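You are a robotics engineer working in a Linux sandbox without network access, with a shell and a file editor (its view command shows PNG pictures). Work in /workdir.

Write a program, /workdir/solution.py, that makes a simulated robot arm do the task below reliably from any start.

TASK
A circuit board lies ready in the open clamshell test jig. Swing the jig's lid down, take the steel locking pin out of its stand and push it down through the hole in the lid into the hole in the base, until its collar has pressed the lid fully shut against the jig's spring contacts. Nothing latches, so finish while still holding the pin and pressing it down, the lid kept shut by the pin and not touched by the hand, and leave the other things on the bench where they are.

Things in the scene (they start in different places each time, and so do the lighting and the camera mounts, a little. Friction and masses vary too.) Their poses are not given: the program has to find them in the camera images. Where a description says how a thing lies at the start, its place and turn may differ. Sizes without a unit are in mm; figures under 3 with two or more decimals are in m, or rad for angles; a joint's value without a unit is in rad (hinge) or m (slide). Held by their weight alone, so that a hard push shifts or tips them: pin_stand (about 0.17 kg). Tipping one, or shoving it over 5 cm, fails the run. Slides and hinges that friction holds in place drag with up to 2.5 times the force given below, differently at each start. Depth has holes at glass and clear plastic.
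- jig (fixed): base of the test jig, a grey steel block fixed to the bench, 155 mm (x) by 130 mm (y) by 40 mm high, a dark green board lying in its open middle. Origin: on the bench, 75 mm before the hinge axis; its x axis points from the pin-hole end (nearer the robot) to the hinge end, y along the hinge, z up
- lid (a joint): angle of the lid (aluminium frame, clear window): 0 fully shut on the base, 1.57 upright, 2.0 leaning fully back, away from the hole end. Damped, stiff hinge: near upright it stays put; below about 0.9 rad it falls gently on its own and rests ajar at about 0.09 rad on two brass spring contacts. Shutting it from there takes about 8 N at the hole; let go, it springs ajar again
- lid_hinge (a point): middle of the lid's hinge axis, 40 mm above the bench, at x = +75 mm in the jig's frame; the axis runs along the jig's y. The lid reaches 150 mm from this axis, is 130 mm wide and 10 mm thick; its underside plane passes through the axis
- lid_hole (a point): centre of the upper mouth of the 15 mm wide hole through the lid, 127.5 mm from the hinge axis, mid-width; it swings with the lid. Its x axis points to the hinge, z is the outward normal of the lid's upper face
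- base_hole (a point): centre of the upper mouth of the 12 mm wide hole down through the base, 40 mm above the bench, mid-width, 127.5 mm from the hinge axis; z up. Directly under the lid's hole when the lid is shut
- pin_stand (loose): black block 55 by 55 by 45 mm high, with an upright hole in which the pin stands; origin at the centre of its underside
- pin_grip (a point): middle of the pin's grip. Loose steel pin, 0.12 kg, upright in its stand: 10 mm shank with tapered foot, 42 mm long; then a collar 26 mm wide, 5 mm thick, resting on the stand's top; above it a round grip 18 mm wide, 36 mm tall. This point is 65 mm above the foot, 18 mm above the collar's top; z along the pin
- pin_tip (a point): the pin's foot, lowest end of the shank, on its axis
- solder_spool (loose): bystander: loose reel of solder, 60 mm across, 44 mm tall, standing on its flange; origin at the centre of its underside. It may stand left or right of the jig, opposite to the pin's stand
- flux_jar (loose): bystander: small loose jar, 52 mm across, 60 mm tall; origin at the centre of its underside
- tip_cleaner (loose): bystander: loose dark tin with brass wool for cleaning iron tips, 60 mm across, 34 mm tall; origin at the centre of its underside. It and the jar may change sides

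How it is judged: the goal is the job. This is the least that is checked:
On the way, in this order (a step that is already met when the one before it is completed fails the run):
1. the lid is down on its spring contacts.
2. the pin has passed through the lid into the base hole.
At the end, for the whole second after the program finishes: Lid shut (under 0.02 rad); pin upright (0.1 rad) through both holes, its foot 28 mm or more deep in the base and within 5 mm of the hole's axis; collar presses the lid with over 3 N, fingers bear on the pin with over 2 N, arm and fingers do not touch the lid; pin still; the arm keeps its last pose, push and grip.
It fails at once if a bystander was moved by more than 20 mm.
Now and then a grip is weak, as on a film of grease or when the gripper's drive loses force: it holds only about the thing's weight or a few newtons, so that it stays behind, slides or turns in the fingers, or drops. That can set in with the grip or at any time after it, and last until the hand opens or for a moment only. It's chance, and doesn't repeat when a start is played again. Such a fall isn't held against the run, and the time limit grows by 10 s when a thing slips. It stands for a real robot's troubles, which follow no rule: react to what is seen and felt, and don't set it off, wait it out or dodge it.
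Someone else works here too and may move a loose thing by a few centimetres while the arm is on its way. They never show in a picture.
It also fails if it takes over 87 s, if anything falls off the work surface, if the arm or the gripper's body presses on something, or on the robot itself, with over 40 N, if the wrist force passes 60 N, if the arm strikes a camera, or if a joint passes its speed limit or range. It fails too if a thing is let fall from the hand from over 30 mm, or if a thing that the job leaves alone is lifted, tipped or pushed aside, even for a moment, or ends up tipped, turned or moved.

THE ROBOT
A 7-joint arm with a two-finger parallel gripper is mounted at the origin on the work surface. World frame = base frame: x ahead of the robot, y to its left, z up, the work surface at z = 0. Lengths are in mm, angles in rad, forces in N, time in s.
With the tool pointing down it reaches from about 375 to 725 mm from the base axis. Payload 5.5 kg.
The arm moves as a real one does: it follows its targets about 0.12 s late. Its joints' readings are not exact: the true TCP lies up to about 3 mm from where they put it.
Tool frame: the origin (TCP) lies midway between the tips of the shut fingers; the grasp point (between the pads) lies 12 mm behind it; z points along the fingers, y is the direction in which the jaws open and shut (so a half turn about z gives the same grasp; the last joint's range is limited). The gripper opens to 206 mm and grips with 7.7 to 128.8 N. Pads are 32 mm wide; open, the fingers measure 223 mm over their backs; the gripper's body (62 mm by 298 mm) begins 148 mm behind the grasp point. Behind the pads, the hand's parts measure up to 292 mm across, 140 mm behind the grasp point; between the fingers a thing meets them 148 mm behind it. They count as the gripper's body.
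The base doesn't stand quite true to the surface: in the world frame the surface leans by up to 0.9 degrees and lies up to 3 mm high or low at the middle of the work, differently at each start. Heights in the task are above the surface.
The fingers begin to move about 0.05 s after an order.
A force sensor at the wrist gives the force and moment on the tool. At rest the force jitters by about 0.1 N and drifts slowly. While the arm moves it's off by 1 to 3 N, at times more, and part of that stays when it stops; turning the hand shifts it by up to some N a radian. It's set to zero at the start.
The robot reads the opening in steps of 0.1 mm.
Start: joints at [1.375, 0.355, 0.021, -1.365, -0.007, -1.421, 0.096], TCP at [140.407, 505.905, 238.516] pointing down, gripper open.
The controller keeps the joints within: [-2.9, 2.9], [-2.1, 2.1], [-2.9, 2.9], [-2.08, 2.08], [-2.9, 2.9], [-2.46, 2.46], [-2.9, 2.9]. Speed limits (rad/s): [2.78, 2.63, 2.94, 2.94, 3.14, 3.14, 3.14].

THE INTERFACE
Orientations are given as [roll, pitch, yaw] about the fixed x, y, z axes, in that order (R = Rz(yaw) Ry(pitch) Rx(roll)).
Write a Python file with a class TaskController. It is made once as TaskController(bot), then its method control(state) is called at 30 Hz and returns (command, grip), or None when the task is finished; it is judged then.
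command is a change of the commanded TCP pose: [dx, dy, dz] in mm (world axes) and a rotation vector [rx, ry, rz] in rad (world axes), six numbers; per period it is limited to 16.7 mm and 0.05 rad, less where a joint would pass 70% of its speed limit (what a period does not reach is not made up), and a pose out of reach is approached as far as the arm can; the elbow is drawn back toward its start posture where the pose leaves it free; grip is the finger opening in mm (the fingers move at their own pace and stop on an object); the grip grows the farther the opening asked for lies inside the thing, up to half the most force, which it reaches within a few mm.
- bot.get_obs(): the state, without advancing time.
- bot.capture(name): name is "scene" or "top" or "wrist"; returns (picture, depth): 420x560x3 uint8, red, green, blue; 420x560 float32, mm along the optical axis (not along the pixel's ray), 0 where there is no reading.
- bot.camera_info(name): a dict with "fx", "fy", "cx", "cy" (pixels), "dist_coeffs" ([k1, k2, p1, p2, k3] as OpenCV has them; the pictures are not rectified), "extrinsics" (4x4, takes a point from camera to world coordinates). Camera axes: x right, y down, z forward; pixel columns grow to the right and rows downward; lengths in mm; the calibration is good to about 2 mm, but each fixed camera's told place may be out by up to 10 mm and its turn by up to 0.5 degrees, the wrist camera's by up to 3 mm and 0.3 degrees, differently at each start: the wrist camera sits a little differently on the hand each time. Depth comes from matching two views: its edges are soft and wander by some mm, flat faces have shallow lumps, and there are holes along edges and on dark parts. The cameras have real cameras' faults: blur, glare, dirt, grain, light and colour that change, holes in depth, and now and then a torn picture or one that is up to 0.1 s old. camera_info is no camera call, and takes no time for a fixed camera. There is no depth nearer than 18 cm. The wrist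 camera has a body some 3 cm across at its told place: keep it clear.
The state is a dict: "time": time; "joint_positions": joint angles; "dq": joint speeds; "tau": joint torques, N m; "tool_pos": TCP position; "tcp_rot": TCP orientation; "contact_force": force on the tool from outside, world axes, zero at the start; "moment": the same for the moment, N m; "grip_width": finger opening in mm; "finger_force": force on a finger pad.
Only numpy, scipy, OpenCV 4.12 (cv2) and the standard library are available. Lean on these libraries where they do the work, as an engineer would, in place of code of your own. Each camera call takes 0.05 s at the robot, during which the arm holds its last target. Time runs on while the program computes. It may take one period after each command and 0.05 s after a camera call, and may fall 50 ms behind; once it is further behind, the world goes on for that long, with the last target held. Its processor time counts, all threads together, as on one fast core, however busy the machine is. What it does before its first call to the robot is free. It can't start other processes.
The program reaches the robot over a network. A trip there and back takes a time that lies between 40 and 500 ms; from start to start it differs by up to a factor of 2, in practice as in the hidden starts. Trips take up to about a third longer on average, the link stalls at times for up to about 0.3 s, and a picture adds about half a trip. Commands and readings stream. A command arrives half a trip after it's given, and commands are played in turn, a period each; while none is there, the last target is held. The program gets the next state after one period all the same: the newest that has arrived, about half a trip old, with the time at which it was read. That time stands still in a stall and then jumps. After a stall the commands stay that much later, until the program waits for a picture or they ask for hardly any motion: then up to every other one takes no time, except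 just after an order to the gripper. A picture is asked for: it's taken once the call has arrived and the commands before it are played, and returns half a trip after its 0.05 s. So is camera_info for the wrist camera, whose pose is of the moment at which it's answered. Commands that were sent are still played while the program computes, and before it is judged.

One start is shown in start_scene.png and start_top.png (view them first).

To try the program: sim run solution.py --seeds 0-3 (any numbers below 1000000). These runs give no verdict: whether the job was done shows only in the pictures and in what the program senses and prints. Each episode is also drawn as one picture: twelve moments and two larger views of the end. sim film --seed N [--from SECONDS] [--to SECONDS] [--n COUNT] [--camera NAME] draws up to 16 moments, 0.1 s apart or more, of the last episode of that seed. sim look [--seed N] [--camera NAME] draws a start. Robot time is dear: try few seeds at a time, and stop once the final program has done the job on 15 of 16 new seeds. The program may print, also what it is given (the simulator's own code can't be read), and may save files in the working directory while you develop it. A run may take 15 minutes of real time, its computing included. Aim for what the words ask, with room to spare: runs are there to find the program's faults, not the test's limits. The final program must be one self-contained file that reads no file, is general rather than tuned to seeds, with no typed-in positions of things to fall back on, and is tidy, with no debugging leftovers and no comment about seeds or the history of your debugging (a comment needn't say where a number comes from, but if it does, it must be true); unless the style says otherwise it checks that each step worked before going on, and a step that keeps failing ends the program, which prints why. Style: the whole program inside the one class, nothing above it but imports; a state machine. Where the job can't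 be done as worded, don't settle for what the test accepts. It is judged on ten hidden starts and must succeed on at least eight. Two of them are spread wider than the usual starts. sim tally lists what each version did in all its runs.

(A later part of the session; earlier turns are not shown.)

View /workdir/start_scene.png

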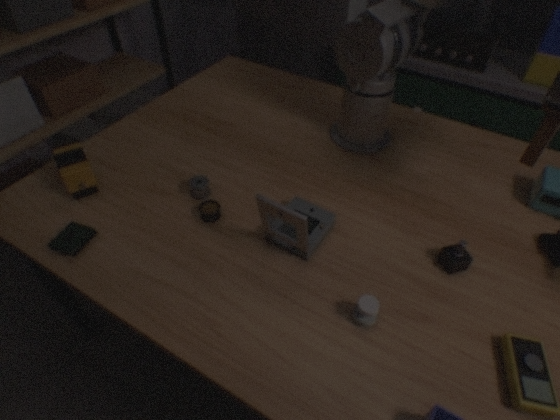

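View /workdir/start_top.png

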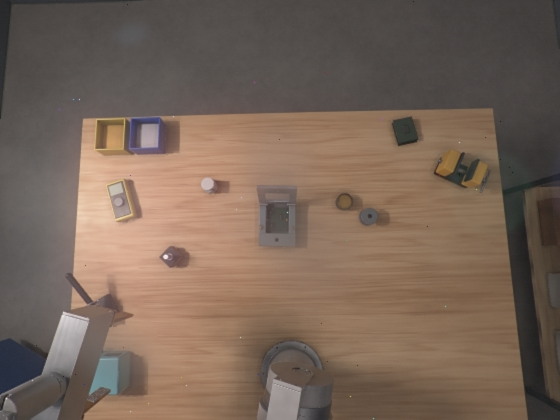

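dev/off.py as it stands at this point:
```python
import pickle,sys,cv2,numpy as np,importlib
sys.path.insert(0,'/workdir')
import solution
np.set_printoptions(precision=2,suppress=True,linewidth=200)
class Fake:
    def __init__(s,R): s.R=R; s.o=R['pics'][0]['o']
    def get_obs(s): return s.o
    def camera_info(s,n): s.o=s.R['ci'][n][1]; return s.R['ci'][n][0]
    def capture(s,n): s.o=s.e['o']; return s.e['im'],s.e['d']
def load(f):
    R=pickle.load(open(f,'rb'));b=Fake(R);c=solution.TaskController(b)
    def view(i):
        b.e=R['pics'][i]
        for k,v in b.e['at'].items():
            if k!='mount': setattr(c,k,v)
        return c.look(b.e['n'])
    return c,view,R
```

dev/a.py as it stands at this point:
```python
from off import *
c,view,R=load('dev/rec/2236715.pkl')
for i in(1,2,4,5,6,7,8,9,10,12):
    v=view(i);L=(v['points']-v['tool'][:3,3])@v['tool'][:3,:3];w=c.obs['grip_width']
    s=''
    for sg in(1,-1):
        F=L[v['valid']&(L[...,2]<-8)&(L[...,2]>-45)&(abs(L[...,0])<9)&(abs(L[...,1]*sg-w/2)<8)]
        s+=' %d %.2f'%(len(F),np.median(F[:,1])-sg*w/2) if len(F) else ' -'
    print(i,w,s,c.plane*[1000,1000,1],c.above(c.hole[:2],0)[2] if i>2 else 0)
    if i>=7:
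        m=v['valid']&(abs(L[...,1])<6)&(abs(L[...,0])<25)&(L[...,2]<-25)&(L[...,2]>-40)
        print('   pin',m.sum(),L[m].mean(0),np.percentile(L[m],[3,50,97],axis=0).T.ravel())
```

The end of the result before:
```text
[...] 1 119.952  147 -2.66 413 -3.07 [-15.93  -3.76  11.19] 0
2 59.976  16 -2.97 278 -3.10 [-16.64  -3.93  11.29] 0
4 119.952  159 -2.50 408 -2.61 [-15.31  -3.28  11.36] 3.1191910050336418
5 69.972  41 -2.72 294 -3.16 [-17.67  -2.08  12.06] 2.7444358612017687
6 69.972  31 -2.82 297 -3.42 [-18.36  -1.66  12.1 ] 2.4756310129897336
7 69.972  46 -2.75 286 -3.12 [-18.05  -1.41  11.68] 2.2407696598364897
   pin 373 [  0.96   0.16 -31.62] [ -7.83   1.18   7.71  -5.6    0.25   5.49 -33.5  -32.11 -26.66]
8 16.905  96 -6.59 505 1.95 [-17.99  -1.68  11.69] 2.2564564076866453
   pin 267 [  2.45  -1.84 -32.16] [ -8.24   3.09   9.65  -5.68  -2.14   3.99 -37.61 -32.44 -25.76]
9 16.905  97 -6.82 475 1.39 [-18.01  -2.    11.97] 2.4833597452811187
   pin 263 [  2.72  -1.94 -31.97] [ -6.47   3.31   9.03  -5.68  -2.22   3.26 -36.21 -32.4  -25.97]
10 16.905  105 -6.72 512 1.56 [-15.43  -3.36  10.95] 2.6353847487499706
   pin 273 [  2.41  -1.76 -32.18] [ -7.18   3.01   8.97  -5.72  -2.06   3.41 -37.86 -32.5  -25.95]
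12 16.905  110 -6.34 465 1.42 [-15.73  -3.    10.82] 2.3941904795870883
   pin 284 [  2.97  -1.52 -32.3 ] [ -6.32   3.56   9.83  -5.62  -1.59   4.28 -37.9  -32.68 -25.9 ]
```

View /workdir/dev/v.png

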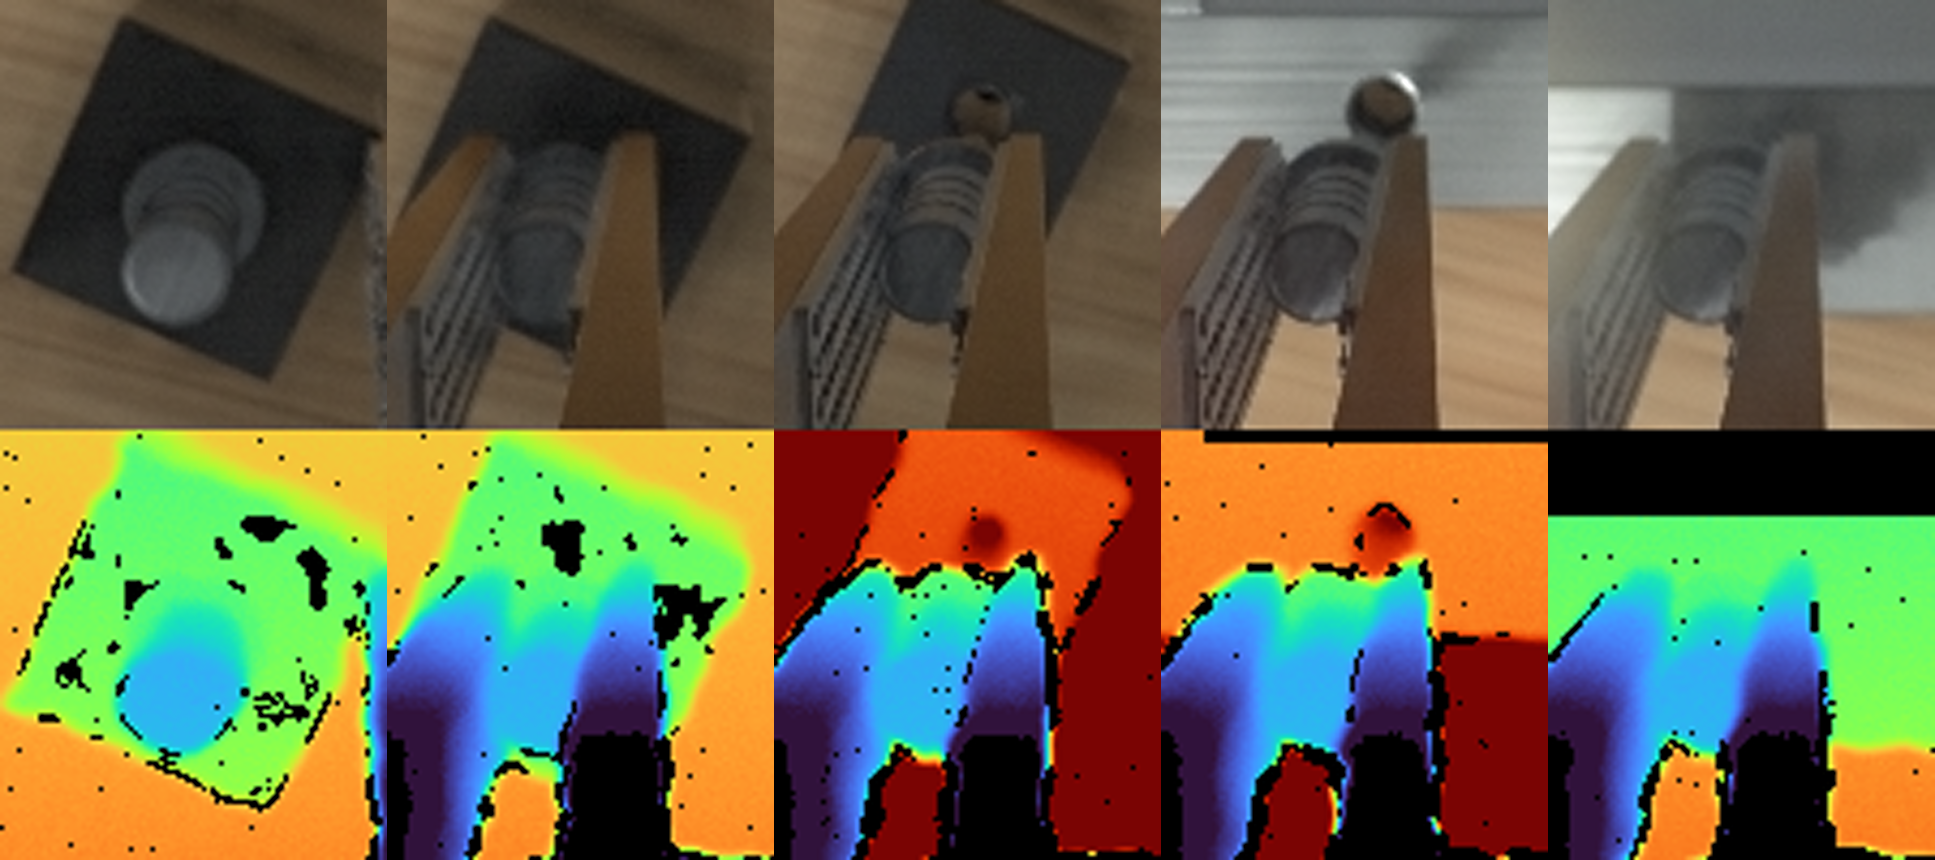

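```bash
cd /workdir; cp solution.py dev/v1.py; cat > solution.py <<'E'
import cv2
import numpy as np
from scipy import ndimage
from scipy.optimize import least_squares
from scipy.spatial.transform import Rotation


class TaskController:
    """Shuts the test jig's lid and holds it shut with the locking pin.

    A state machine: each state is a generator that yields one command per
    period and returns the name of the next state. Lengths are in mm, and
    "height" always means height above the measured bench plane.
    """

    class Failure(Exception):
        """A step keeps failing; the message says why."""

    DT = 1 / 30

    # Jig, in its own frame
    BASE_TOP = 40.0
    HINGE_X = 75.0
    HOLE_X = -52.5
    LID_THICKNESS = 10.0
    LID_AJAR = 0.09
    LID_TOP_AJAR = 61.4
    LID_TOP_SHUT = 50.0

    # Pin, measured from its seat: the centre of the collar's top face
    GRIP_LENGTH = 36.0
    COLLAR_THICKNESS = 5.0
    SEAT_TO_TIP = 47.0
    SEAT_IN_STAND = 50.0

    CARRY_HEIGHT = 145.0
    PRESS_FORCE = 22.0
    ARM_STIFFNESS = 16.0  # N/mm, vertical

    def __init__(self, bot):
        self.bot = bot
        self.obs = bot.get_obs()
        self.fresh = True
        self.cmd_pos, self.cmd_rot = self.tool_pose()
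        self.grip = 120.0
        self.cameras = {}
        self.plane = np.zeros(3)
        self.tries = {}
        self.state = "survey"
        self.steps = self.survey()

    def control(self, state):
        self.fresh = state["time"] > self.obs["time"]
        self.obs = state
        while self.state is not None:
            try:
                return next(self.steps), self.grip
            except StopIteration as end:
                self.state = end.value
                if self.state is not None:
                    self.report(self.state)
                    self.steps = getattr(self, self.state)()
            except self.Failure as why:
                self.report(f"giving up in {self.state}: {why}")
                self.state = None
        return None

    def report(self, text):
        print(f"{self.obs['time']:5.1f} s  {text}")

    def attempt(self, step, limit, why):
        """Count one more try at a step and give up once it is over its limit."""
        self.tries[step] = self.tries.get(step, 0) + 1
        if self.tries[step] > limit:
            raise self.Failure(why)
        return self.tries[step]

    # ------------------------------------------------------------------ states

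    def survey(self):
        """Find the jig and the likely pin stands roughly, from overhead."""
        self.attempt("survey", 4, "the top camera shows no jig or no pin stand")
        view = self.look("top")
        found = self.fit_jig(view, np.array([550.0, 0.0]), 400, np.arange(-1.1, 1.11, 0.05), 4.0)
        self.stands = self.stand_candidates(view) if found else []
        if not self.stands:
            yield from self.wait(0.2)
            return "survey"
        return "measure_jig"

    def measure_jig(self):
        """Measure the jig's pose and the lid's angle with the wrist camera."""
        self.attempt("measure_jig", 4, "the wrist camera cannot make out the jig and its hole")
        self.grip = 120.0
        yield from self.rise(220)
        yield from self.arrive(self.in_jig(-60, 0, 240), self.down(self.jig_yaw), 350)
        self.centre_camera_on_pads(self.look("wrist"))
        view = self.look("wrist")
        if not self.fit_jig(view, self.jig, 160, self.jig_yaw + np.arange(-0.15, 0.151, 0.015), 2.0):
            return "measure_jig"
        self.lid = self.lid_angle(view)
        if self.lid is None:
            return "measure_jig"
        self.report(f"jig at {self.jig.round(1)}, turned {self.jig_yaw:.2f}, lid at {self.lid:.2f}")
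        if self.lid > 1.1:
            yield from self.arrive(self.in_jig(self.HOLE_X - 15, 0, 100), self.cmd_rot)
        self.hole = self.agreed(self.find_base_hole, 0.8)
        if self.hole is None:
            return "measure_jig"
        self.jig += (self.hole - self.in_jig(self.HOLE_X, 0, 0))[:2]
        self.report(f"base hole at {self.hole.round(1)}")
        return "swing_lid"

    def swing_lid(self):
        """Draw the lid over with the inside of one finger, along the lid's own arc."""
        first = self.attempt("swing_lid", 3, "the lid does not come down on its contacts") == 1
        rot = self.down(self.jig_yaw + np.pi / 2)
        start, end = self.lid + 0.17, 0.5 if first else 0.16
        x, height, opening = self.lid_hook(start)
        yield from self.rise(215)
        self.grip = opening
        yield from self.arrive(self.in_jig(x, 0, 215), rot)
        yield from self.arrive(self.in_jig(x, 0, height), rot, 120)
        rest = self.force()
        for angle in np.arange(start, end, -0.55 * self.DT):
            if np.linalg.norm(self.force() - rest) > 25:
                break
            x, height, self.grip = self.lid_hook(angle)
            yield self.step_to(self.in_jig(x, 0, height), rot)
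        yield from self.rise(height + 50)
        return "check_lid"

    def check_lid(self):
        """See that the lid has come to rest on its spring contacts."""
        self.grip = 100.0
        yield from self.arrive(self.in_jig(self.HOLE_X, 0, max(self.height(self.cmd_pos), 160)),
                               self.down(self.jig_yaw))
        for _ in range(5):
            angle = self.lid_angle(self.look("wrist"))
            if angle is not None:
                self.lid = angle
                if angle < self.LID_AJAR + 0.04:
                    self.report(f"lid rests at {angle:.3f}")
                    return "find_pin"
            yield from self.wait(0.4)
        return "swing_lid"

    def find_pin(self):
        """Visit the likely stands until one shows an upright pin."""
        self.grip = 100.0
        for xy in self.stands:
            yield from self.rise(self.CARRY_HEIGHT)
            yield from self.arrive(self.above(xy, self.CARRY_HEIGHT), self.down(self.jig_yaw), 300)
            self.pin = self.agreed(lambda view: self.find_upright_pin(view, xy, 100), 4.0)
            if self.pin is not None:
                self.stands = [self.pin[:2]]
                return "grasp"
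        raise self.Failure("no pin in any stand")

    def grasp(self):
        """Take an upright pin by its grip, with the fingertips seated on its collar."""
        self.attempt("grasp", 6, "the pin cannot be gripped")
        rot = self.down(self.jig_yaw)
        self.grip = 100.0
        # The stand may be moved meanwhile, so look again on the way down.
        for clearance in (50.0, 24.0):
            for _ in range(3):
                aim = self.pin
                yield from self.arrive(aim + [0, 0, clearance], rot, 120)
                self.pin = self.agreed(lambda view: self.find_upright_pin(view, aim[:2], 70), 1.0)
                if self.pin is None:
                    return "find_pin"
                if np.linalg.norm((self.pin - aim)[:2]) < 4:
                    break
            else:
                return "grasp"
        self.report(f"pin at {self.pin.round(1)}")
        # Wider than the grip, narrower than the collar.
        self.grip = 21.0
        yield from self.move(self.pin + [0, 0, 24], rot)
        yield from self.wait(0.4)
        yield from self.arrive(self.pin + [0, 0, 6], rot, 40)
        seat = yield from self.touch_down(13)
        if seat is None:
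            yield from self.release()
            return "find_pin"
        yield from self.move(seat + [0, 0, 0.3], rot)
        yield from self.close_fingers()
        if not self.holding():
            yield from self.release()
            return "find_pin"
        pos, rot = self.tool_pose()
        self.held = np.array([rot.inv().apply(self.pin - pos)[0], 0.0, 0.0])
        self.height_error = seat[2] - self.pin[2]
        self.report(f"seat {self.height(seat):.1f} {self.height_error:.1f} held {self.held}")
        return "lift"

    def lift(self):
        """Draw the pin half out of its stand and see that it came along."""
        start = self.cmd_pos
        yield from self.move(start + [0, 0, 20], self.cmd_rot, 60)
        yield from self.wait(0.15)
        slid = self.slip(self.look("wrist")) if self.holding() else None
        self.report(f"slid {slid}")
        if slid is not None and slid < 4:
            return "carry"
        self.report("the pin slipped; setting it back")
        if slid is not None:
            yield from self.move(start + [0, 0, min(slid + 3, 20)], self.cmd_rot, 40)
        yield from self.release()
        return "find_pin"

    def carry(self):
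        """Bring the pin over the hole."""
        rot = self.cmd_rot
        yield from self.rise(self.CARRY_HEIGHT - 25)
        yield from self.arrive(self.above(self.hole - rot.apply(self.held), self.CARRY_HEIGHT), rot, 300)
        slid = self.slip(self.look("wrist")) if self.holding() else None
        self.report(f"slid {slid}")
        if slid is None:
            raise self.Failure("pin lost")
        self.held[2] = slid if slid > 3 else 0
        return "insert"

    def insert(self):
        """Lower the pin through both holes, giving way to side forces."""
        rot = self.cmd_rot
        seat = self.LID_TOP_AJAR + self.COLLAR_THICKNESS
        def at(height):
            return self.hole + self.normal() * (height - self.BASE_TOP) - rot.apply(self.held)
        self.rest = self.force()
        yield from self.move(at(self.LID_TOP_AJAR + self.SEAT_TO_TIP + 6), rot, 80)
        while self.cmd_pos[2] > at(seat)[2]:
            push = self.force() - self.rest
            if push[2] > 12:
                raise self.Failure("blocked")
            yield self.yield_sideways(push, 18.0)
        return "press"

    def press(self):
        """Press the lid shut with the collar and keep a steady force on it."""
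        steady = 0
        for _ in range(round(12 / self.DT)):
            push = self.force() - self.rest
            left = self.height(self.cmd_pos) - self.held[2] - self.LID_TOP_SHUT - self.COLLAR_THICKNESS
            short = self.PRESS_FORCE - push[2]
            speed = 8.0 if left > 4 and short > 10 else np.clip(2 * short / self.ARM_STIFFNESS, -2, 2)
            steady = steady + 1 if abs(short) < 3 else 0
            if steady > 0.6 / self.DT:
                break
            yield self.yield_sideways(push if short > 10 else np.zeros(3), speed)
        yield from self.wait(0.2)
        view = self.look("wrist")
        self.report(f"done {self.lid_angle(view)} {self.force() - self.rest} h {self.height(self.tool_pose()[0])} slip {self.slip(view)}")

    # ---------------------------------------------------------------- geometry

    def tool_pose(self):
        return np.array(self.obs["tool_pos"], float), Rotation.from_euler("xyz", self.obs["tcp_rot"])

    def tool_matrix(self):
        pos, rot = self.tool_pose()
        matrix = np.eye(4)
        matrix[:3, :3], matrix[:3, 3] = rot.as_matrix(), pos
        return matrix

    def force(self):
        return np.array(self.obs["contact_force"], float)

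    def holding(self):
        return 14 < self.obs["grip_width"] < 20

    def normal(self):
        up = np.array([-self.plane[0], -self.plane[1], 1.0])
        return up / np.linalg.norm(up)

    def above(self, xy, height):
        return np.array([xy[0], xy[1], self.plane @ [xy[0], xy[1], 1] + height])

    def height(self, points):
        return points[..., 2] - points[..., :2] @ self.plane[:2] - self.plane[2]

    def in_jig(self, x, y, height):
        c, s = np.cos(self.jig_yaw), np.sin(self.jig_yaw)
        return self.above(self.jig + [c * x - s * y, s * x + c * y], height)

    def jig_coords(self, points):
        c, s = np.cos(self.jig_yaw), np.sin(self.jig_yaw)
        offset = points[..., :2] - self.jig
        return offset @ [c, s], offset @ [-s, c]

    def down(self, yaw):
        """Tool orientation square to the bench."""
        lean = Rotation.from_rotvec(np.cross([0, 0, 1], self.normal()))
        return lean * Rotation.from_euler("xyz", [np.pi, 0, yaw])

    def lid_hook(self, angle):
        """TCP (jig x, height) and jaw opening that lay the far pad against the lid's back.

        The jaws are wide while the lid leans back, which saves the arm that much reach.
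        """
        c, s = np.cos(angle), np.sin(angle)
        opening = np.interp(angle, [0.9, 2.1], [60, 160])
        pad_x = self.HINGE_X + self.LID_THICKNESS * s - min(128 * c, 150 * c)
        return pad_x - opening / 2, self.BASE_TOP + 128 * s + self.LID_THICKNESS * c, opening

    # ------------------------------------------------------------------ motion

    def step_to(self, pos, rot):
        command = np.concatenate([pos - self.cmd_pos, (rot * self.cmd_rot.inv()).as_rotvec()])
        self.cmd_pos, self.cmd_rot = np.array(pos, float), rot
        return command

    def wait(self, seconds):
        for _ in range(round(seconds / self.DT)):
            yield np.zeros(6)

    def move(self, pos, rot, speed=250.0):
        """Smooth move that curves round the robot's base, to stay within reach."""
        start, end = (np.array([np.hypot(*p[:2]), np.arctan2(p[1], p[0]), p[2]]) for p in (self.cmd_pos, pos))
        first_rot = self.cmd_rot
        turn = (rot * first_rot.inv()).as_rotvec()
        length = np.linalg.norm(pos - self.cmd_pos)
        seconds = max(np.pi / 2 * length / speed, np.pi / 2 * np.linalg.norm(turn) / 1.3, np.sqrt(length / 200))
        count = int(seconds / self.DT) + 1
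        for i in range(1, count + 1):
            share = (1 - np.cos(np.pi * i / count)) / 2
            radius, bearing, z = start + share * (end - start)
            yield self.step_to(np.array([radius * np.cos(bearing), radius * np.sin(bearing), z]),
                               Rotation.from_rotvec(share * turn) * first_rot)

    def rise(self, height):
        if self.height(self.cmd_pos) < height - 2:
            yield from self.move(self.above(self.cmd_pos, height), self.cmd_rot)

    def settle(self):
        """Wait until the readings show the arm at rest; true if that is on its target."""
        trail = []
        for _ in range(round(2.5 / self.DT)):
            yield np.zeros(6)
            if not self.fresh:
                continue
            pos, rot = self.tool_pose()
            trail.append(pos)
            on_target = np.linalg.norm(pos - self.cmd_pos) < 2.5 and (rot * self.cmd_rot.inv()).magnitude() < 0.015
            span = 5 if on_target else 25
            if len(trail) > span and np.ptp(trail[-span:], axis=0).max() < 0.4:
                return on_target
        return False

    def arrive(self, pos, rot, speed=250.0):
        """Move and come to rest, making up for anything the controller cut short."""
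        for _ in range(3):
            yield from self.move(pos, rot, speed)
            if (yield from self.settle()):
                return
            self.cmd_pos, self.cmd_rot = self.tool_pose()
        if np.linalg.norm(pos - self.cmd_pos) > 10:
            raise self.Failure(f"the arm cannot reach {pos.round()}")

    def touch_down(self, reach):
        """Creep down until something is felt; returns where the TCP met it, or None."""
        rest, floor = self.force(), self.cmd_pos[2] - reach
        while self.cmd_pos[2] > floor:
            if self.force()[2] - rest[2] > 3.0:
                return np.append(self.cmd_pos[:2], self.tool_pose()[0][2])
            yield self.step_to(self.cmd_pos - [0, 0, 4.0 * self.DT * self.fresh], self.cmd_rot)
        return None

    def yield_sideways(self, push, speed):
        """One period of descent that drifts along with the side force. Waits out a stalled link."""
        side = np.linalg.norm(push[:2])
        drift = push[:2] / max(side, 1e-6) * np.clip(0.8 * (side - 1.0), 0, 4.0)
        velocity = np.append(drift, 0) - speed * self.normal()
        return self.step_to(self.cmd_pos + velocity * self.DT * self.fresh, self.cmd_rot)

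    def close_fingers(self):
        self.grip = 0.0
        for _ in range(round(1.2 / self.DT)):
            yield np.zeros(6)
            if self.obs["finger_force"] > 40:
                break
        yield from self.wait(0.1)

    def release(self):
        self.grip = 40.0
        yield from self.wait(0.6)

    # ------------------------------------------------------------------ vision

    def camera(self, name):
        """Calibration of a camera; the wrist camera's pose is kept in the tool frame."""
        if name not in self.cameras:
            info = self.bot.camera_info(name)
            matrix = np.array([[info["fx"], 0, info["cx"]], [0, info["fy"], info["cy"]], [0, 0, 1]])
            distortion, pose = np.array(info["dist_coeffs"], float), np.array(info["extrinsics"], float)
            if name == "wrist":
                self.obs = self.bot.get_obs()
                pose = np.linalg.inv(self.tool_matrix()) @ pose
            pixels = np.mgrid[:420, :560][::-1].reshape(2, -1).T.astype(np.float32)
            flat = cv2.undistortPoints(pixels[:, None], matrix, distortion).reshape(420, 560, 2)
            rays = np.dstack([flat, np.ones((420, 560), np.float32)])
            self.cameras[name] = dict(matrix=matrix, distortion=distortion, pose=pose, rays=rays)
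        return self.cameras[name]

    def look(self, name):
        """Take a picture and turn it into world points with their heights."""
        camera = self.camera(name)
        picture, depth = self.bot.capture(name)
        self.obs = self.bot.get_obs()
        tool = self.tool_matrix()
        pose = tool @ camera["pose"] if name == "wrist" else camera["pose"]
        points = cv2.transform(camera["rays"] * depth[..., None], pose[:3])
        view = dict(camera, pose=pose, picture=picture, depth=depth, valid=depth > 0, points=points,
                    local=cv2.transform(points, np.linalg.inv(tool)[:3]))
        self.fit_bench(view)
        view["height"] = self.height(points)
        return view

    def agreed(self, measure, tolerance):
        """Mean of the first two wrist pictures whose measurements agree, or None."""
        results = []
        for _ in range(4):
            new = measure(self.look("wrist"))
            if new is None:
                continue
            for old in results:
                if np.linalg.norm((new - old)[:2]) < tolerance:
                    return (new + old) / 2
            results.append(new)
        return None

    def fit_bench(self, view):
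        p = view["points"][::4, ::4][view["valid"][::4, ::4]].astype(float)
        p = p[(abs(p[:, 2]) < 25) & (p[:, 0] > 150) & (np.hypot(p[:, 0], p[:, 1]) < 820)]
        if len(p) < 500:
            return
        terms = np.c_[p[:, :2], np.ones(len(p))]
        keep = abs(p[:, 2] - np.median(p[:, 2])) < 10
        for _ in range(4):
            self.plane = np.linalg.lstsq(terms[keep], p[keep, 2], rcond=None)[0]
            miss = abs(p[:, 2] - terms @ self.plane)
            keep = miss < 3.5 * np.median(miss)

    def centre_camera_on_pads(self, view):
        """Correct the wrist camera's told place so that the pads lie evenly about the TCP."""
        x, y, z = view["local"][view["valid"]].T
        half = self.obs["grip_width"] / 2
        pads = [y[(z > -45) & (z < -8) & (abs(x) < 9) & (abs(y - side * half) < 8)] for side in (1, -1)]
        if min(map(len, pads)) > 30:
            offset = (np.median(pads[0]) + np.median(pads[1])) / 2
            self.report(f"camera offset {offset:.2f}")
            self.cameras["wrist"]["pose"][1, 3] -= offset

    def height_map(self, points, heights, centre, half, cell):
        """Mean height in each cell of a square of bench; NaN where nothing was seen."""
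        n = int(2 * half / cell)
        ij = np.floor((points[:, :2] - centre + half) / cell).astype(int)
        inside = ((ij >= 0) & (ij < n)).all(axis=1)
        index = ij[inside] @ [n, 1]
        count = np.bincount(index, minlength=n * n)
        total = np.bincount(index, heights[inside], n * n)
        return np.where(count > 0, total / np.maximum(count, 1), np.nan).reshape(n, n)

    def fit_jig(self, view, centre, half, yaws, cell):
        """Match the base's outline to the height map; sets the jig's pose if it fits."""
        use = view["valid"] & (view["height"] > -20) & (view["height"] < 55)
        grid = self.height_map(view["points"][use], view["height"][use], centre, half, cell)
        evidence = (grid > 22).astype(np.float32) - (grid < 22)
        k = int(115 / cell)
        u, v = np.mgrid[-k:k + 1, -k:k + 1] * cell
        matches = []
        for yaw in yaws:
            x, y = u * np.cos(yaw) + v * np.sin(yaw), v * np.cos(yaw) - u * np.sin(yaw)
            outside = np.maximum(-77.5 - x, abs(y) - 65)
            shape = np.clip(-outside / cell, -1, 1) * (outside < 15) * (x < 70)
            score = cv2.filter2D(evidence, -1, shape / abs(shape).sum(), borderType=cv2.BORDER_CONSTANT)
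            matches.append((score.max(), yaw, np.unravel_index(score.argmax(), score.shape)))
        score, yaw, index = max(matches)
        self.report(f"jig score {score:.2f} yaw {yaw:.2f}")
        if score < 0.35:
            return False
        self.jig, self.jig_yaw = centre - half + (np.array(index) + 0.5) * cell, yaw
        return True

    def lid_angle(self, view):
        """The lid's angle from the strip of frame round its hole, or None."""
        x, y = self.jig_coords(view["points"])
        along, up = self.HINGE_X - x, view["height"] - self.BASE_TOP
        radius = np.hypot(along, up)
        on_lid = view["valid"] & (abs(y) < 55) & (radius > 108) & (radius < 150) & (up > 5)
        on_lid &= view["local"][..., 2] > 2
        if on_lid.sum() < 50:
            return None
        angle = np.median(np.arctan2(up[on_lid], along[on_lid]))
        eye = view["pose"][:3, 3]
        sees_back = np.arctan2(self.height(eye) - self.BASE_TOP, self.HINGE_X - self.jig_coords(eye)[0]) > angle
        return angle - sees_back * self.LID_THICKNESS / np.median(radius[on_lid])

    def stand_candidates(self, view):
        """Places of small things, those most like a black block with a pin first."""
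        points, height, valid = view["points"], view["height"], view["valid"]
        x, y = self.jig_coords(points)
        reach = np.hypot(points[..., 0], points[..., 1])
        raised = valid & (height > 22) & (height < 110) & (points[..., 0] > 100) & (reach > 250) & (reach < 800)
        raised &= (abs(y) > 72) | (x < -88) | (x > 160)
        solid = ndimage.binary_fill_holes(ndimage.binary_closing(raised, iterations=2))
        pixel = np.median(view["depth"][valid & (abs(height) < 8)]) / view["matrix"][0, 0]
        inradius = ndimage.gaussian_filter(ndimage.distance_transform_edt(solid), 1.0) * pixel
        grey = view["picture"].mean(axis=2)
        found = []
        for row, col in np.argwhere((inradius == ndimage.maximum_filter(inradius, 9)) & (inradius > 12)):
            window = np.s_[max(row - 7, 0):row + 8, max(col - 7, 0):col + 8]
            around = np.s_[max(row - 25, 0):row + 26, max(col - 25, 0):col + 26]
            thing, bench = raised[window], (valid & (abs(height) < 10))[around]
            if thing.sum() < 30 or not bench.any():
                continue
            body, peak = np.percentile(height[window][thing], [50, 97])
            shade = np.median(grey[window][thing]) / np.median(grey[around][bench])
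            unlike = (abs(inradius[row, col] - 26) / 8 + abs(body - 47) / 6
                      + max(0, 18 - (peak - body)) / 6 + max(0, shade - 0.4) / 0.2)
            found.append((unlike, *np.median(points[window][thing][:, :2], axis=0)))
        self.report(np.round(sorted(found)[:3], 1).tolist())
        return [np.array(place[1:]) for place in sorted(found)[:3]]

    def rim_scores(self, view, centre, radius, search, step):
        """For level circles on a grid about centre: how well each follows an edge in the picture."""
        angles = np.linspace(0, 2 * np.pi, 40, endpoint=False)
        spokes = np.c_[np.cos(angles), np.sin(angles)]
        k, margin = round(search / step), round((radius + 2) / step)
        offsets = np.mgrid[-k - margin:k + margin + 1, -k - margin:k + margin + 1].transpose(1, 2, 0) * step
        world = centre + np.dstack([offsets, offsets @ self.plane[:2]])
        in_camera = (world.reshape(-1, 3) - view["pose"][:3, 3]) @ view["pose"][:3, :3]
        pixels = cv2.projectPoints(in_camera, np.zeros(3), np.zeros(3), view["matrix"], view["distortion"])[0]
        patch = cv2.remap(view["picture"].astype(np.float32), pixels.reshape(offsets.shape).astype(np.float32),
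                          None, cv2.INTER_CUBIC)
        slope_x, slope_y = np.gradient(cv2.GaussianBlur(patch, (0, 0), 0.5 / step), axis=(0, 1))
        scores = np.zeros((2 * k + 1, 2 * k + 1))
        for c, s in spokes:
            i, j = margin - k + round(radius * c / step), margin - k + round(radius * s / step)
            window = np.s_[i:i + 2 * k + 1, j:j + 2 * k + 1]
            scores += np.sqrt(np.linalg.norm(c * slope_x[window] + s * slope_y[window], axis=2))
        return scores / len(spokes)

    def best_rim(self, view, rims, search, step):
        """Level shift that best fits coaxial circles [(centre, radius)], and how much it stands out."""
        scores = sum(self.rim_scores(view, centre, radius, search, step) for centre, radius in rims)
        scores = ndimage.gaussian_filter(scores, 1.0)
        shift = (np.array(np.unravel_index(scores.argmax(), scores.shape)) - len(scores) // 2) * step
        return np.append(shift, shift @ self.plane[:2]), scores.max() / np.median(scores)

    def find_base_hole(self, view):
        guess = self.in_jig(self.HOLE_X, 0, self.BASE_TOP)
        shift, contrast = self.best_rim(view, [(guess, 6.0)], 11, 0.33)
        self.report(f"hole {shift.round(2)} {contrast:.2f}")
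        return guess + shift if contrast > 1.4 else None

    def find_upright_pin(self, view, xy, radius):
        """Seat of a pin that stands within radius of xy, or None."""
        points, height, local = view["points"], view["height"], view["local"]
        finger = (local[..., 2] < 10) & (abs(local[..., 1]) > self.obs["grip_width"] / 2 - 12)
        near = view["valid"] & ~finger & (np.linalg.norm(points[..., :2] - xy, axis=2) < radius)
        labels, count = ndimage.label(near & (height > 76) & (height < 115))
        if count == 0:
            return None
        blob = labels == 1 + np.argmax(np.bincount(labels.ravel())[1:])
        blob &= height > np.percentile(height[blob], 75) - 4
        top = np.append(points[blob][:, :2].mean(axis=0), np.percentile(points[blob][:, 2], 60))
        area = blob.sum() * (np.median(view["depth"][blob]) / view["matrix"][0, 0]) ** 2
        if not 80 < area < 500:
            return None
        seat = top - self.GRIP_LENGTH * self.normal()
        shift, contrast = self.best_rim(view, [(top, 9.0), (seat, 13.0)], 4, 0.33)
        self.report(f"pin {seat.round(1)} {shift.round(2)} {contrast:.2f} area {area:.0f} h {self.height(seat):.1f}")
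        return seat + shift

    def slip(self, view):
        """How far the held pin has slid out of the fingers, or None if it is not to be seen."""
        x, y, z = view["local"][view["valid"]].T
        top = z[(abs(y) < 4) & (abs(x - self.held[0]) < 7) & (z > -50) & (z < 5)]
        return np.median(top) + self.GRIP_LENGTH if len(top) > 25 else None
E
cat > dev/a.py <<'E'
from off import *
import time
c,view,R=load('dev/rec/2236715.pkl')
t=time.time()
v=view(0);c.fit_jig(v, np.array([550.0, 0.0]), 400, np.arange(-1.1, 1.11, 0.05), 4.0);c.stand_candidates(v);print(time.time()-t)
c.centre_camera_on_pads(view(1))
t=time.time();v=view(1);print(time.time()-t);c.fit_jig(v, c.jig, 160, c.jig_yaw + np.arange(-0.15, 0.151, 0.015), 2.0);print(c.jig,c.lid_angle(v),time.time()-t)
t=time.time();print(c.find_base_hole(view(2)),time.time()-t)
print(c.lid_angle(view(4)),c.lid_angle(view(12)))
for i in(5,6,7):t=time.time();print(c.find_upright_pin(view(i),np.array([555,-260]),70),c.obs['tool_pos'],time.time()-t)
c.held=np.zeros(3)
for i in(8,9,10,12):print(c.slip(view(i)))
E
python3 dev/a.py
```

```text
  0.1 s  jig score 0.79 yaw 0.30
  0.1 s  [[0.5, 551.8, -244.3], [4.4, 507.0, 278.7], [7.7, 639.5, 291.0]]
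0.14891505241394043
  3.5 s  camera offset -2.87
0.005965709686279297
  3.5 s  jig score 0.81 yaw 0.27
[561. 125.] 1.7385582147018495 0.05808830261230469
Traceback (most recent call last):
  File "/workdir/dev/a.py", line 8, in <module>
    t=time.time();print(c.find_base_hole(view(2)),time.time()-t)
                        ~~~~~~~~~~~~~~~~^^^^^^^^^
  File "/workdir/solution.py", line 554, in find_base_hole
    shift, contrast = self.best_rim(view, [(guess, 6.0)], 11, 0.33)
                      ~~~~~~~~~~~~~^^^^^^^^^^^^^^^^^^^^^^^^^^^^^^^^
  File "/workdir/solution.py", line 547, in best_rim
    scores = sum(self.rim_scores(view, centre, radius, search, step) for centre, radius in rims)
  File "/workdir/solution.py", line 547, in <genexpr>
    scores = sum(self.rim_scores(view, centre, radius, search, step) for centre, radius in rims)
                 ~~~~~~~~~~~~~~~^^^^^^^^^^^^^^^^^^^^^^^^^^^^^^^^^^^^
  File "/workdir/solution.py", line 542, in rim_scores
    scores += np.sqrt(np.linalg.norm(c * slope_x[window] + s * slope_y[window], axis=2))
ValueError: operands could not be broadcast together with shapes (67,67) (67,0) (67,67)
```

```bash
cd /workdir; sed -i 's/i, j = margin - k + round(radius \* c \/ step), margin - k + round(radius \* s \/ step)/i, j = margin + round(radius * c \/ step), margin + round(radius * s \/ step)/' solution.py; python3 dev/a.py
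```

```text
  0.1 s  jig score 0.79 yaw 0.30
  0.1 s  [[0.5, 551.8, -244.3], [4.4, 507.0, 278.7], [7.7, 639.5, 291.0]]
0.15772533416748047
  3.5 s  camera offset -2.87
0.008046388626098633
  3.5 s  jig score 0.81 yaw 0.27
[561. 125.] 1.7385582147018495 0.06410861015319824
  5.2 s  hole [ 5.28 -1.65 -0.08] 2.91
[514.43 113.6   42.28] 0.012958526611328125
0.08877110967161522 -0.0014907647002474073
 18.2 s  pin [ 555.1 -262.1   52.2] [-1.98 -0.66  0.04] 1.81 area 189 h 49.4
[ 553.14 -262.76   52.19] [ 550.86 -245.32  163.37] 0.024829626083374023
 19.5 s  pin [ 554.7 -263.2   52.1] [-0.99  0.66  0.02] 1.77 area 192 h 49.8
[ 553.73 -262.53   52.15] [ 555.83 -258.83  113.41] 0.025616884231567383
 21.4 s  pin [ 555.5 -263.1   51.9] [-0.99  0.33  0.02] 1.84 area 213 h 49.9
[ 554.52 -262.73   51.94] [ 554.27 -259.71   55.65] 0.0258176326751709
3.3870087
3.3862915
3.3644676
3.217762
```

```bash
cd /workdir; sed -i 's/return np.median(top) + self.GRIP_LENGTH if/return np.median(top) + self.GRIP_LENGTH - self.height_error if/' solution.py; cat solution.py dev/wrap.py > dev/run.py; sim run dev/run.py --seeds 2-5
```

```text
seed 2: ran (39.5 s, 0.26 s of it while the program computed)
  peaks (forces smoothed over 0.04 s; joint_speed as a share of its limit): {'wrist_N': 41.03, 'joint_speed': 0.38}
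  printed:
    REC /workdir/dev/rec/2239501.pkl
      0.2 s  jig score 0.76 yaw -0.20
      0.2 s  [[0.3, 436.0, -182.1], [5.0, 540.4, 263.5], [8.8, 636.9, -253.3]]
      0.2 s  measure_jig
      4.1 s  camera offset -0.31
      4.3 s  jig score 0.84 yaw -0.24
      4.3 s  jig at [595.   3.], turned -0.24, lid at 1.81
      6.5 s  hole [6.27 1.98 0.01] 2.71
      6.7 s  hole [5.94 1.65 0.01] 2.72
      6.7 s  base hole at [550.2  17.5  39. ]
      6.7 s  swing_lid
     14.5 s  check_lid
     17.0 s  lid rests at 0.099
     17.0 s  find_pin
     19.2 s  pin [ 425.7 -187.2   46.8] [-0.99  0.99  0.01] 1.78 area 214 h 50.2
     19.3 s  pin [ 425.5 -186.9   46.5] [-0.66  0.66  0.01] 1.79 area 215 h 50.1
     19.3 s  grasp
     20.9 s  pin [ 426.  -186.8   46.7] [-0.99  0.66  0.01] 1.74 area 213 h 50.1
     21.0 s  pin [ 426.1 -186.8   46.6] [-0.99  0.99  0.01] 1.78 area 208 h 50.1
     22.5 s  pin [ 426.2 -187.    46.9] [-0.66  0.66  0.01] 1.86 area 205 h 50.1
     22.7 s  pin [ 426.  -186.7   46.6] [-0.66  0.66  0.01] 1.87 area 195 h 50.0
     22.7 s  pin at [ 425.5 -186.2   46.8]
     26.4 s  seat 50.1 -0.0 held [-0.24643625  0.          0.        ]
     26.4 s  lift
     27.2 s  slid -0.21166170259706263
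     27.2 s  carry
     29.6 s  slid -0.01944673677675013
     29.6 s  insert
     33.2 s  press
     38.1 s  done 0.00020538517879126195 [-2.74768045  1.55939337 22.46076757] h 54.80823200226043 slip -0.1049531759857345
seed 3: ran (50.33 s, 0.28 s of it while the program computed)
  peaks (forces smoothed over 0.04 s; joint_speed as a share of its limit): {'wrist_N': 39.26, 'joint_speed': 0.4}
  printed:
    REC /workdir/dev/rec/2239501.pkl
      0.1 s  jig score 0.83 yaw 0.05
      0.1 s  [[1.5, 526.7, 242.4], [4.7, 253.5, 646.2], [4.8, 463.4, -311.4]]
      0.1 s  measure_jig
      3.5 s  camera offset -0.86
      3.7 s  jig score 0.83 yaw 0.04
      3.7 s  jig at [539.  65.], turned 0.04, lid at 1.66
      6.1 s  hole [6.6  0.33 0.08] 3.02
      6.2 s  hole [6.6  0.33 0.08] 2.99
      6.2 s  base hole at [493.1  63.5  39.4]
      6.2 s  swing_lid
     13.8 s  check_lid
     19.0 s  swing_lid
     24.6 s  check_lid
     27.6 s  lid rests at 0.097
     27.6 s  find_pin
     29.1 s  pin [530.5 246.4  50.5] [-0.99  0.   -0.01] 1.88 area 200 h 50.1
     29.2 s  pin [530.4 245.   50.1] [-1.65  0.66 -0.02] 1.90 area 203 h 49.8
     29.2 s  grasp
     30.5 s  pin [530.8 245.6  50.2] [-1.32  0.66 -0.01] 1.90 area 211 h 49.9
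     30.6 s  pin [531.4 246.2  51.1] [-1.65  0.66 -0.02] 1.92 area 202 h 50.0
     31.6 s  pin [529.8 246.2  50.8] [0.   0.66 0.  ] 1.83 area 232 h 50.2
     31.8 s  pin [530.1 246.3  50.7] [-0.33  0.33 -0.  ] 1.83 area 234 h 50.0
     31.8 s  pin at [529.8 246.7  50.7]
     36.1 s  seat 47.4 -2.7 held [-0.40283814  0.          0.        ]
     36.1 s  lift
     36.9 s  slid -0.20625830543809087
     36.9 s  carry
     39.4 s  slid -0.2856421555357471
     39.4 s  insert
     42.7 s  press
     48.9 s  done -0.004057198306836582 [-4.51504457  0.42218048 20.14275757] h 52.16473374248631 slip -0.32632590187363775
seed 4: ran (37.52 s, 0.24 s of it while the program computed)
  peaks (forces smoothed over 0.04 s; joint_speed as a share of its limit): {'wrist_N': 25.45, 'joint_speed': 0.39}
  printed:
    REC /workdir/dev/rec/2239501.pkl
      0.1 s  jig score 0.86 yaw -0.30
      0.1 s  [[0.5, 406.8, 299.8], [5.1, 519.9, -221.0], [5.4, 245.4, 658.9]]
      0.1 s  measure_jig
      4.0 s  camera offset -0.80
      4.3 s  jig score 0.83 yaw -0.25
      4.3 s  jig at [557. -67.], turned -0.25, lid at 1.81
      6.3 s  hole [ 3.63 -1.98 -0.04] 3.24
      6.5 s  hole [ 3.63 -1.98 -0.04] 3.29
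      6.5 s  base hole at [509.8 -55.7  42.1]
      6.5 s  swing_lid
     14.4 s  check_lid
     16.7 s  lid rests at 0.092
     16.7 s  find_pin
     19.1 s  pin [411.3 300.7  51.8] [-0.99  0.66  0.01] 1.94 area 193 h 49.7
     19.3 s  pin [410.6 300.7  52. ] [-0.66  0.99  0.  ] 1.93 area 196 h 49.9
     19.3 s  grasp
     20.4 s  pin [411.3 300.9  52.5] [-0.99  0.66  0.01] 1.98 area 210 h 50.4
     20.5 s  pin [411.2 301.1  52.4] [-1.32  0.66  0.01] 1.95 area 211 h 50.3
     21.5 s  pin [412.  301.4  52.7] [-1.32  0.66  0.01] 2.04 area 230 h 50.3
     21.6 s  pin [411.7 301.3  52.3] [-1.32  0.33  0.01] 1.96 area 231 h 50.1
     21.6 s  pin at [410.6 301.8  52.5]
     25.0 s  seat 51.5 1.2 held [-0.21391196  0.          0.        ]
     25.0 s  lift
     25.8 s  slid 0.005946534849648799
     25.8 s  carry
     28.8 s  slid -0.13307247760152308
     28.8 s  insert
     32.2 s  press
     36.1 s  done -0.00016366027545182404 [-5.34544422  2.35358498 25.75139962] h 56.21444427814175 slip -0.1514631331191012
seed 5: ran (37.09 s, 0.26 s of it while the program computed)
  peaks (forces smoothed over 0.04 s; joint_speed as a share of its limit): {'wrist_N': 36.99, 'joint_speed': 0.39}
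  printed:
    REC /workdir/dev/rec/2239501.pkl
      0.1 s  jig score 0.79 yaw -0.15
      0.1 s  [[0.5, 522.9, 153.2], [5.0, 541.8, -276.3], [6.1, 255.5, 653.4]]
      0.1 s  measure_jig
      3.9 s  camera offset -0.24
      4.1 s  jig score 0.83 yaw -0.12
      4.1 s  jig at [539. -31.], turned -0.12, lid at 1.66
      6.2 s  hole [ 4.29  0.   -0.01] 2.39
      6.4 s  hole [ 4.29  0.   -0.01] 2.44
      6.4 s  base hole at [491.2 -24.7  39.2]
      6.4 s  swing_lid
     14.1 s  check_lid
     16.5 s  lid rests at 0.095
     16.5 s  find_pin
     18.0 s  pin [528.7 151.3  51.2] [-0.66  0.33  0.  ] 1.71 area 192 h 49.8
     18.1 s  pin [529.3 150.7  51.3] [-1.32  0.66  0.01] 1.75 area 193 h 49.8
     18.1 s  grasp
     19.4 s  pin [528.9 151.   51.8] [-0.99  0.66  0.01] 1.75 area 220 h 49.9
     19.6 s  pin [529.1 151.   51.6] [-0.99  0.66  0.01] 1.77 area 202 h 49.8
     20.5 s  pin [528.9 151.6  51.2] [-0.66  0.33  0.  ] 1.70 area 201 h 49.9
     20.6 s  pin [529.  151.8  51.2] [-0.99  0.    0.  ] 1.70 area 213 h 49.9
     20.6 s  pin at [528.1 151.8  51.2]
     24.4 s  seat 49.3 -0.5 held [-0.38323142  0.          0.        ]
     24.4 s  lift
     25.2 s  slid -0.10958193552876594
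     25.2 s  carry
     27.3 s  slid -0.1320199848451722
     27.3 s  insert
     30.6 s  press
     35.7 s  done -0.0011771137920861263 [-2.93147671  0.14608328 21.97821364] h 54.104483765172915 slip -0.2724046589174378
seed 2 drawn, picture: /workdir/pics/film_6_2.png
seed 3 drawn, picture: /workdir/pics/film_6_3.png
seed 4 drawn, picture: /workdir/pics/film_6_4.png
seed 5 drawn, picture: /workdir/pics/film_6_5.png
4 run
```

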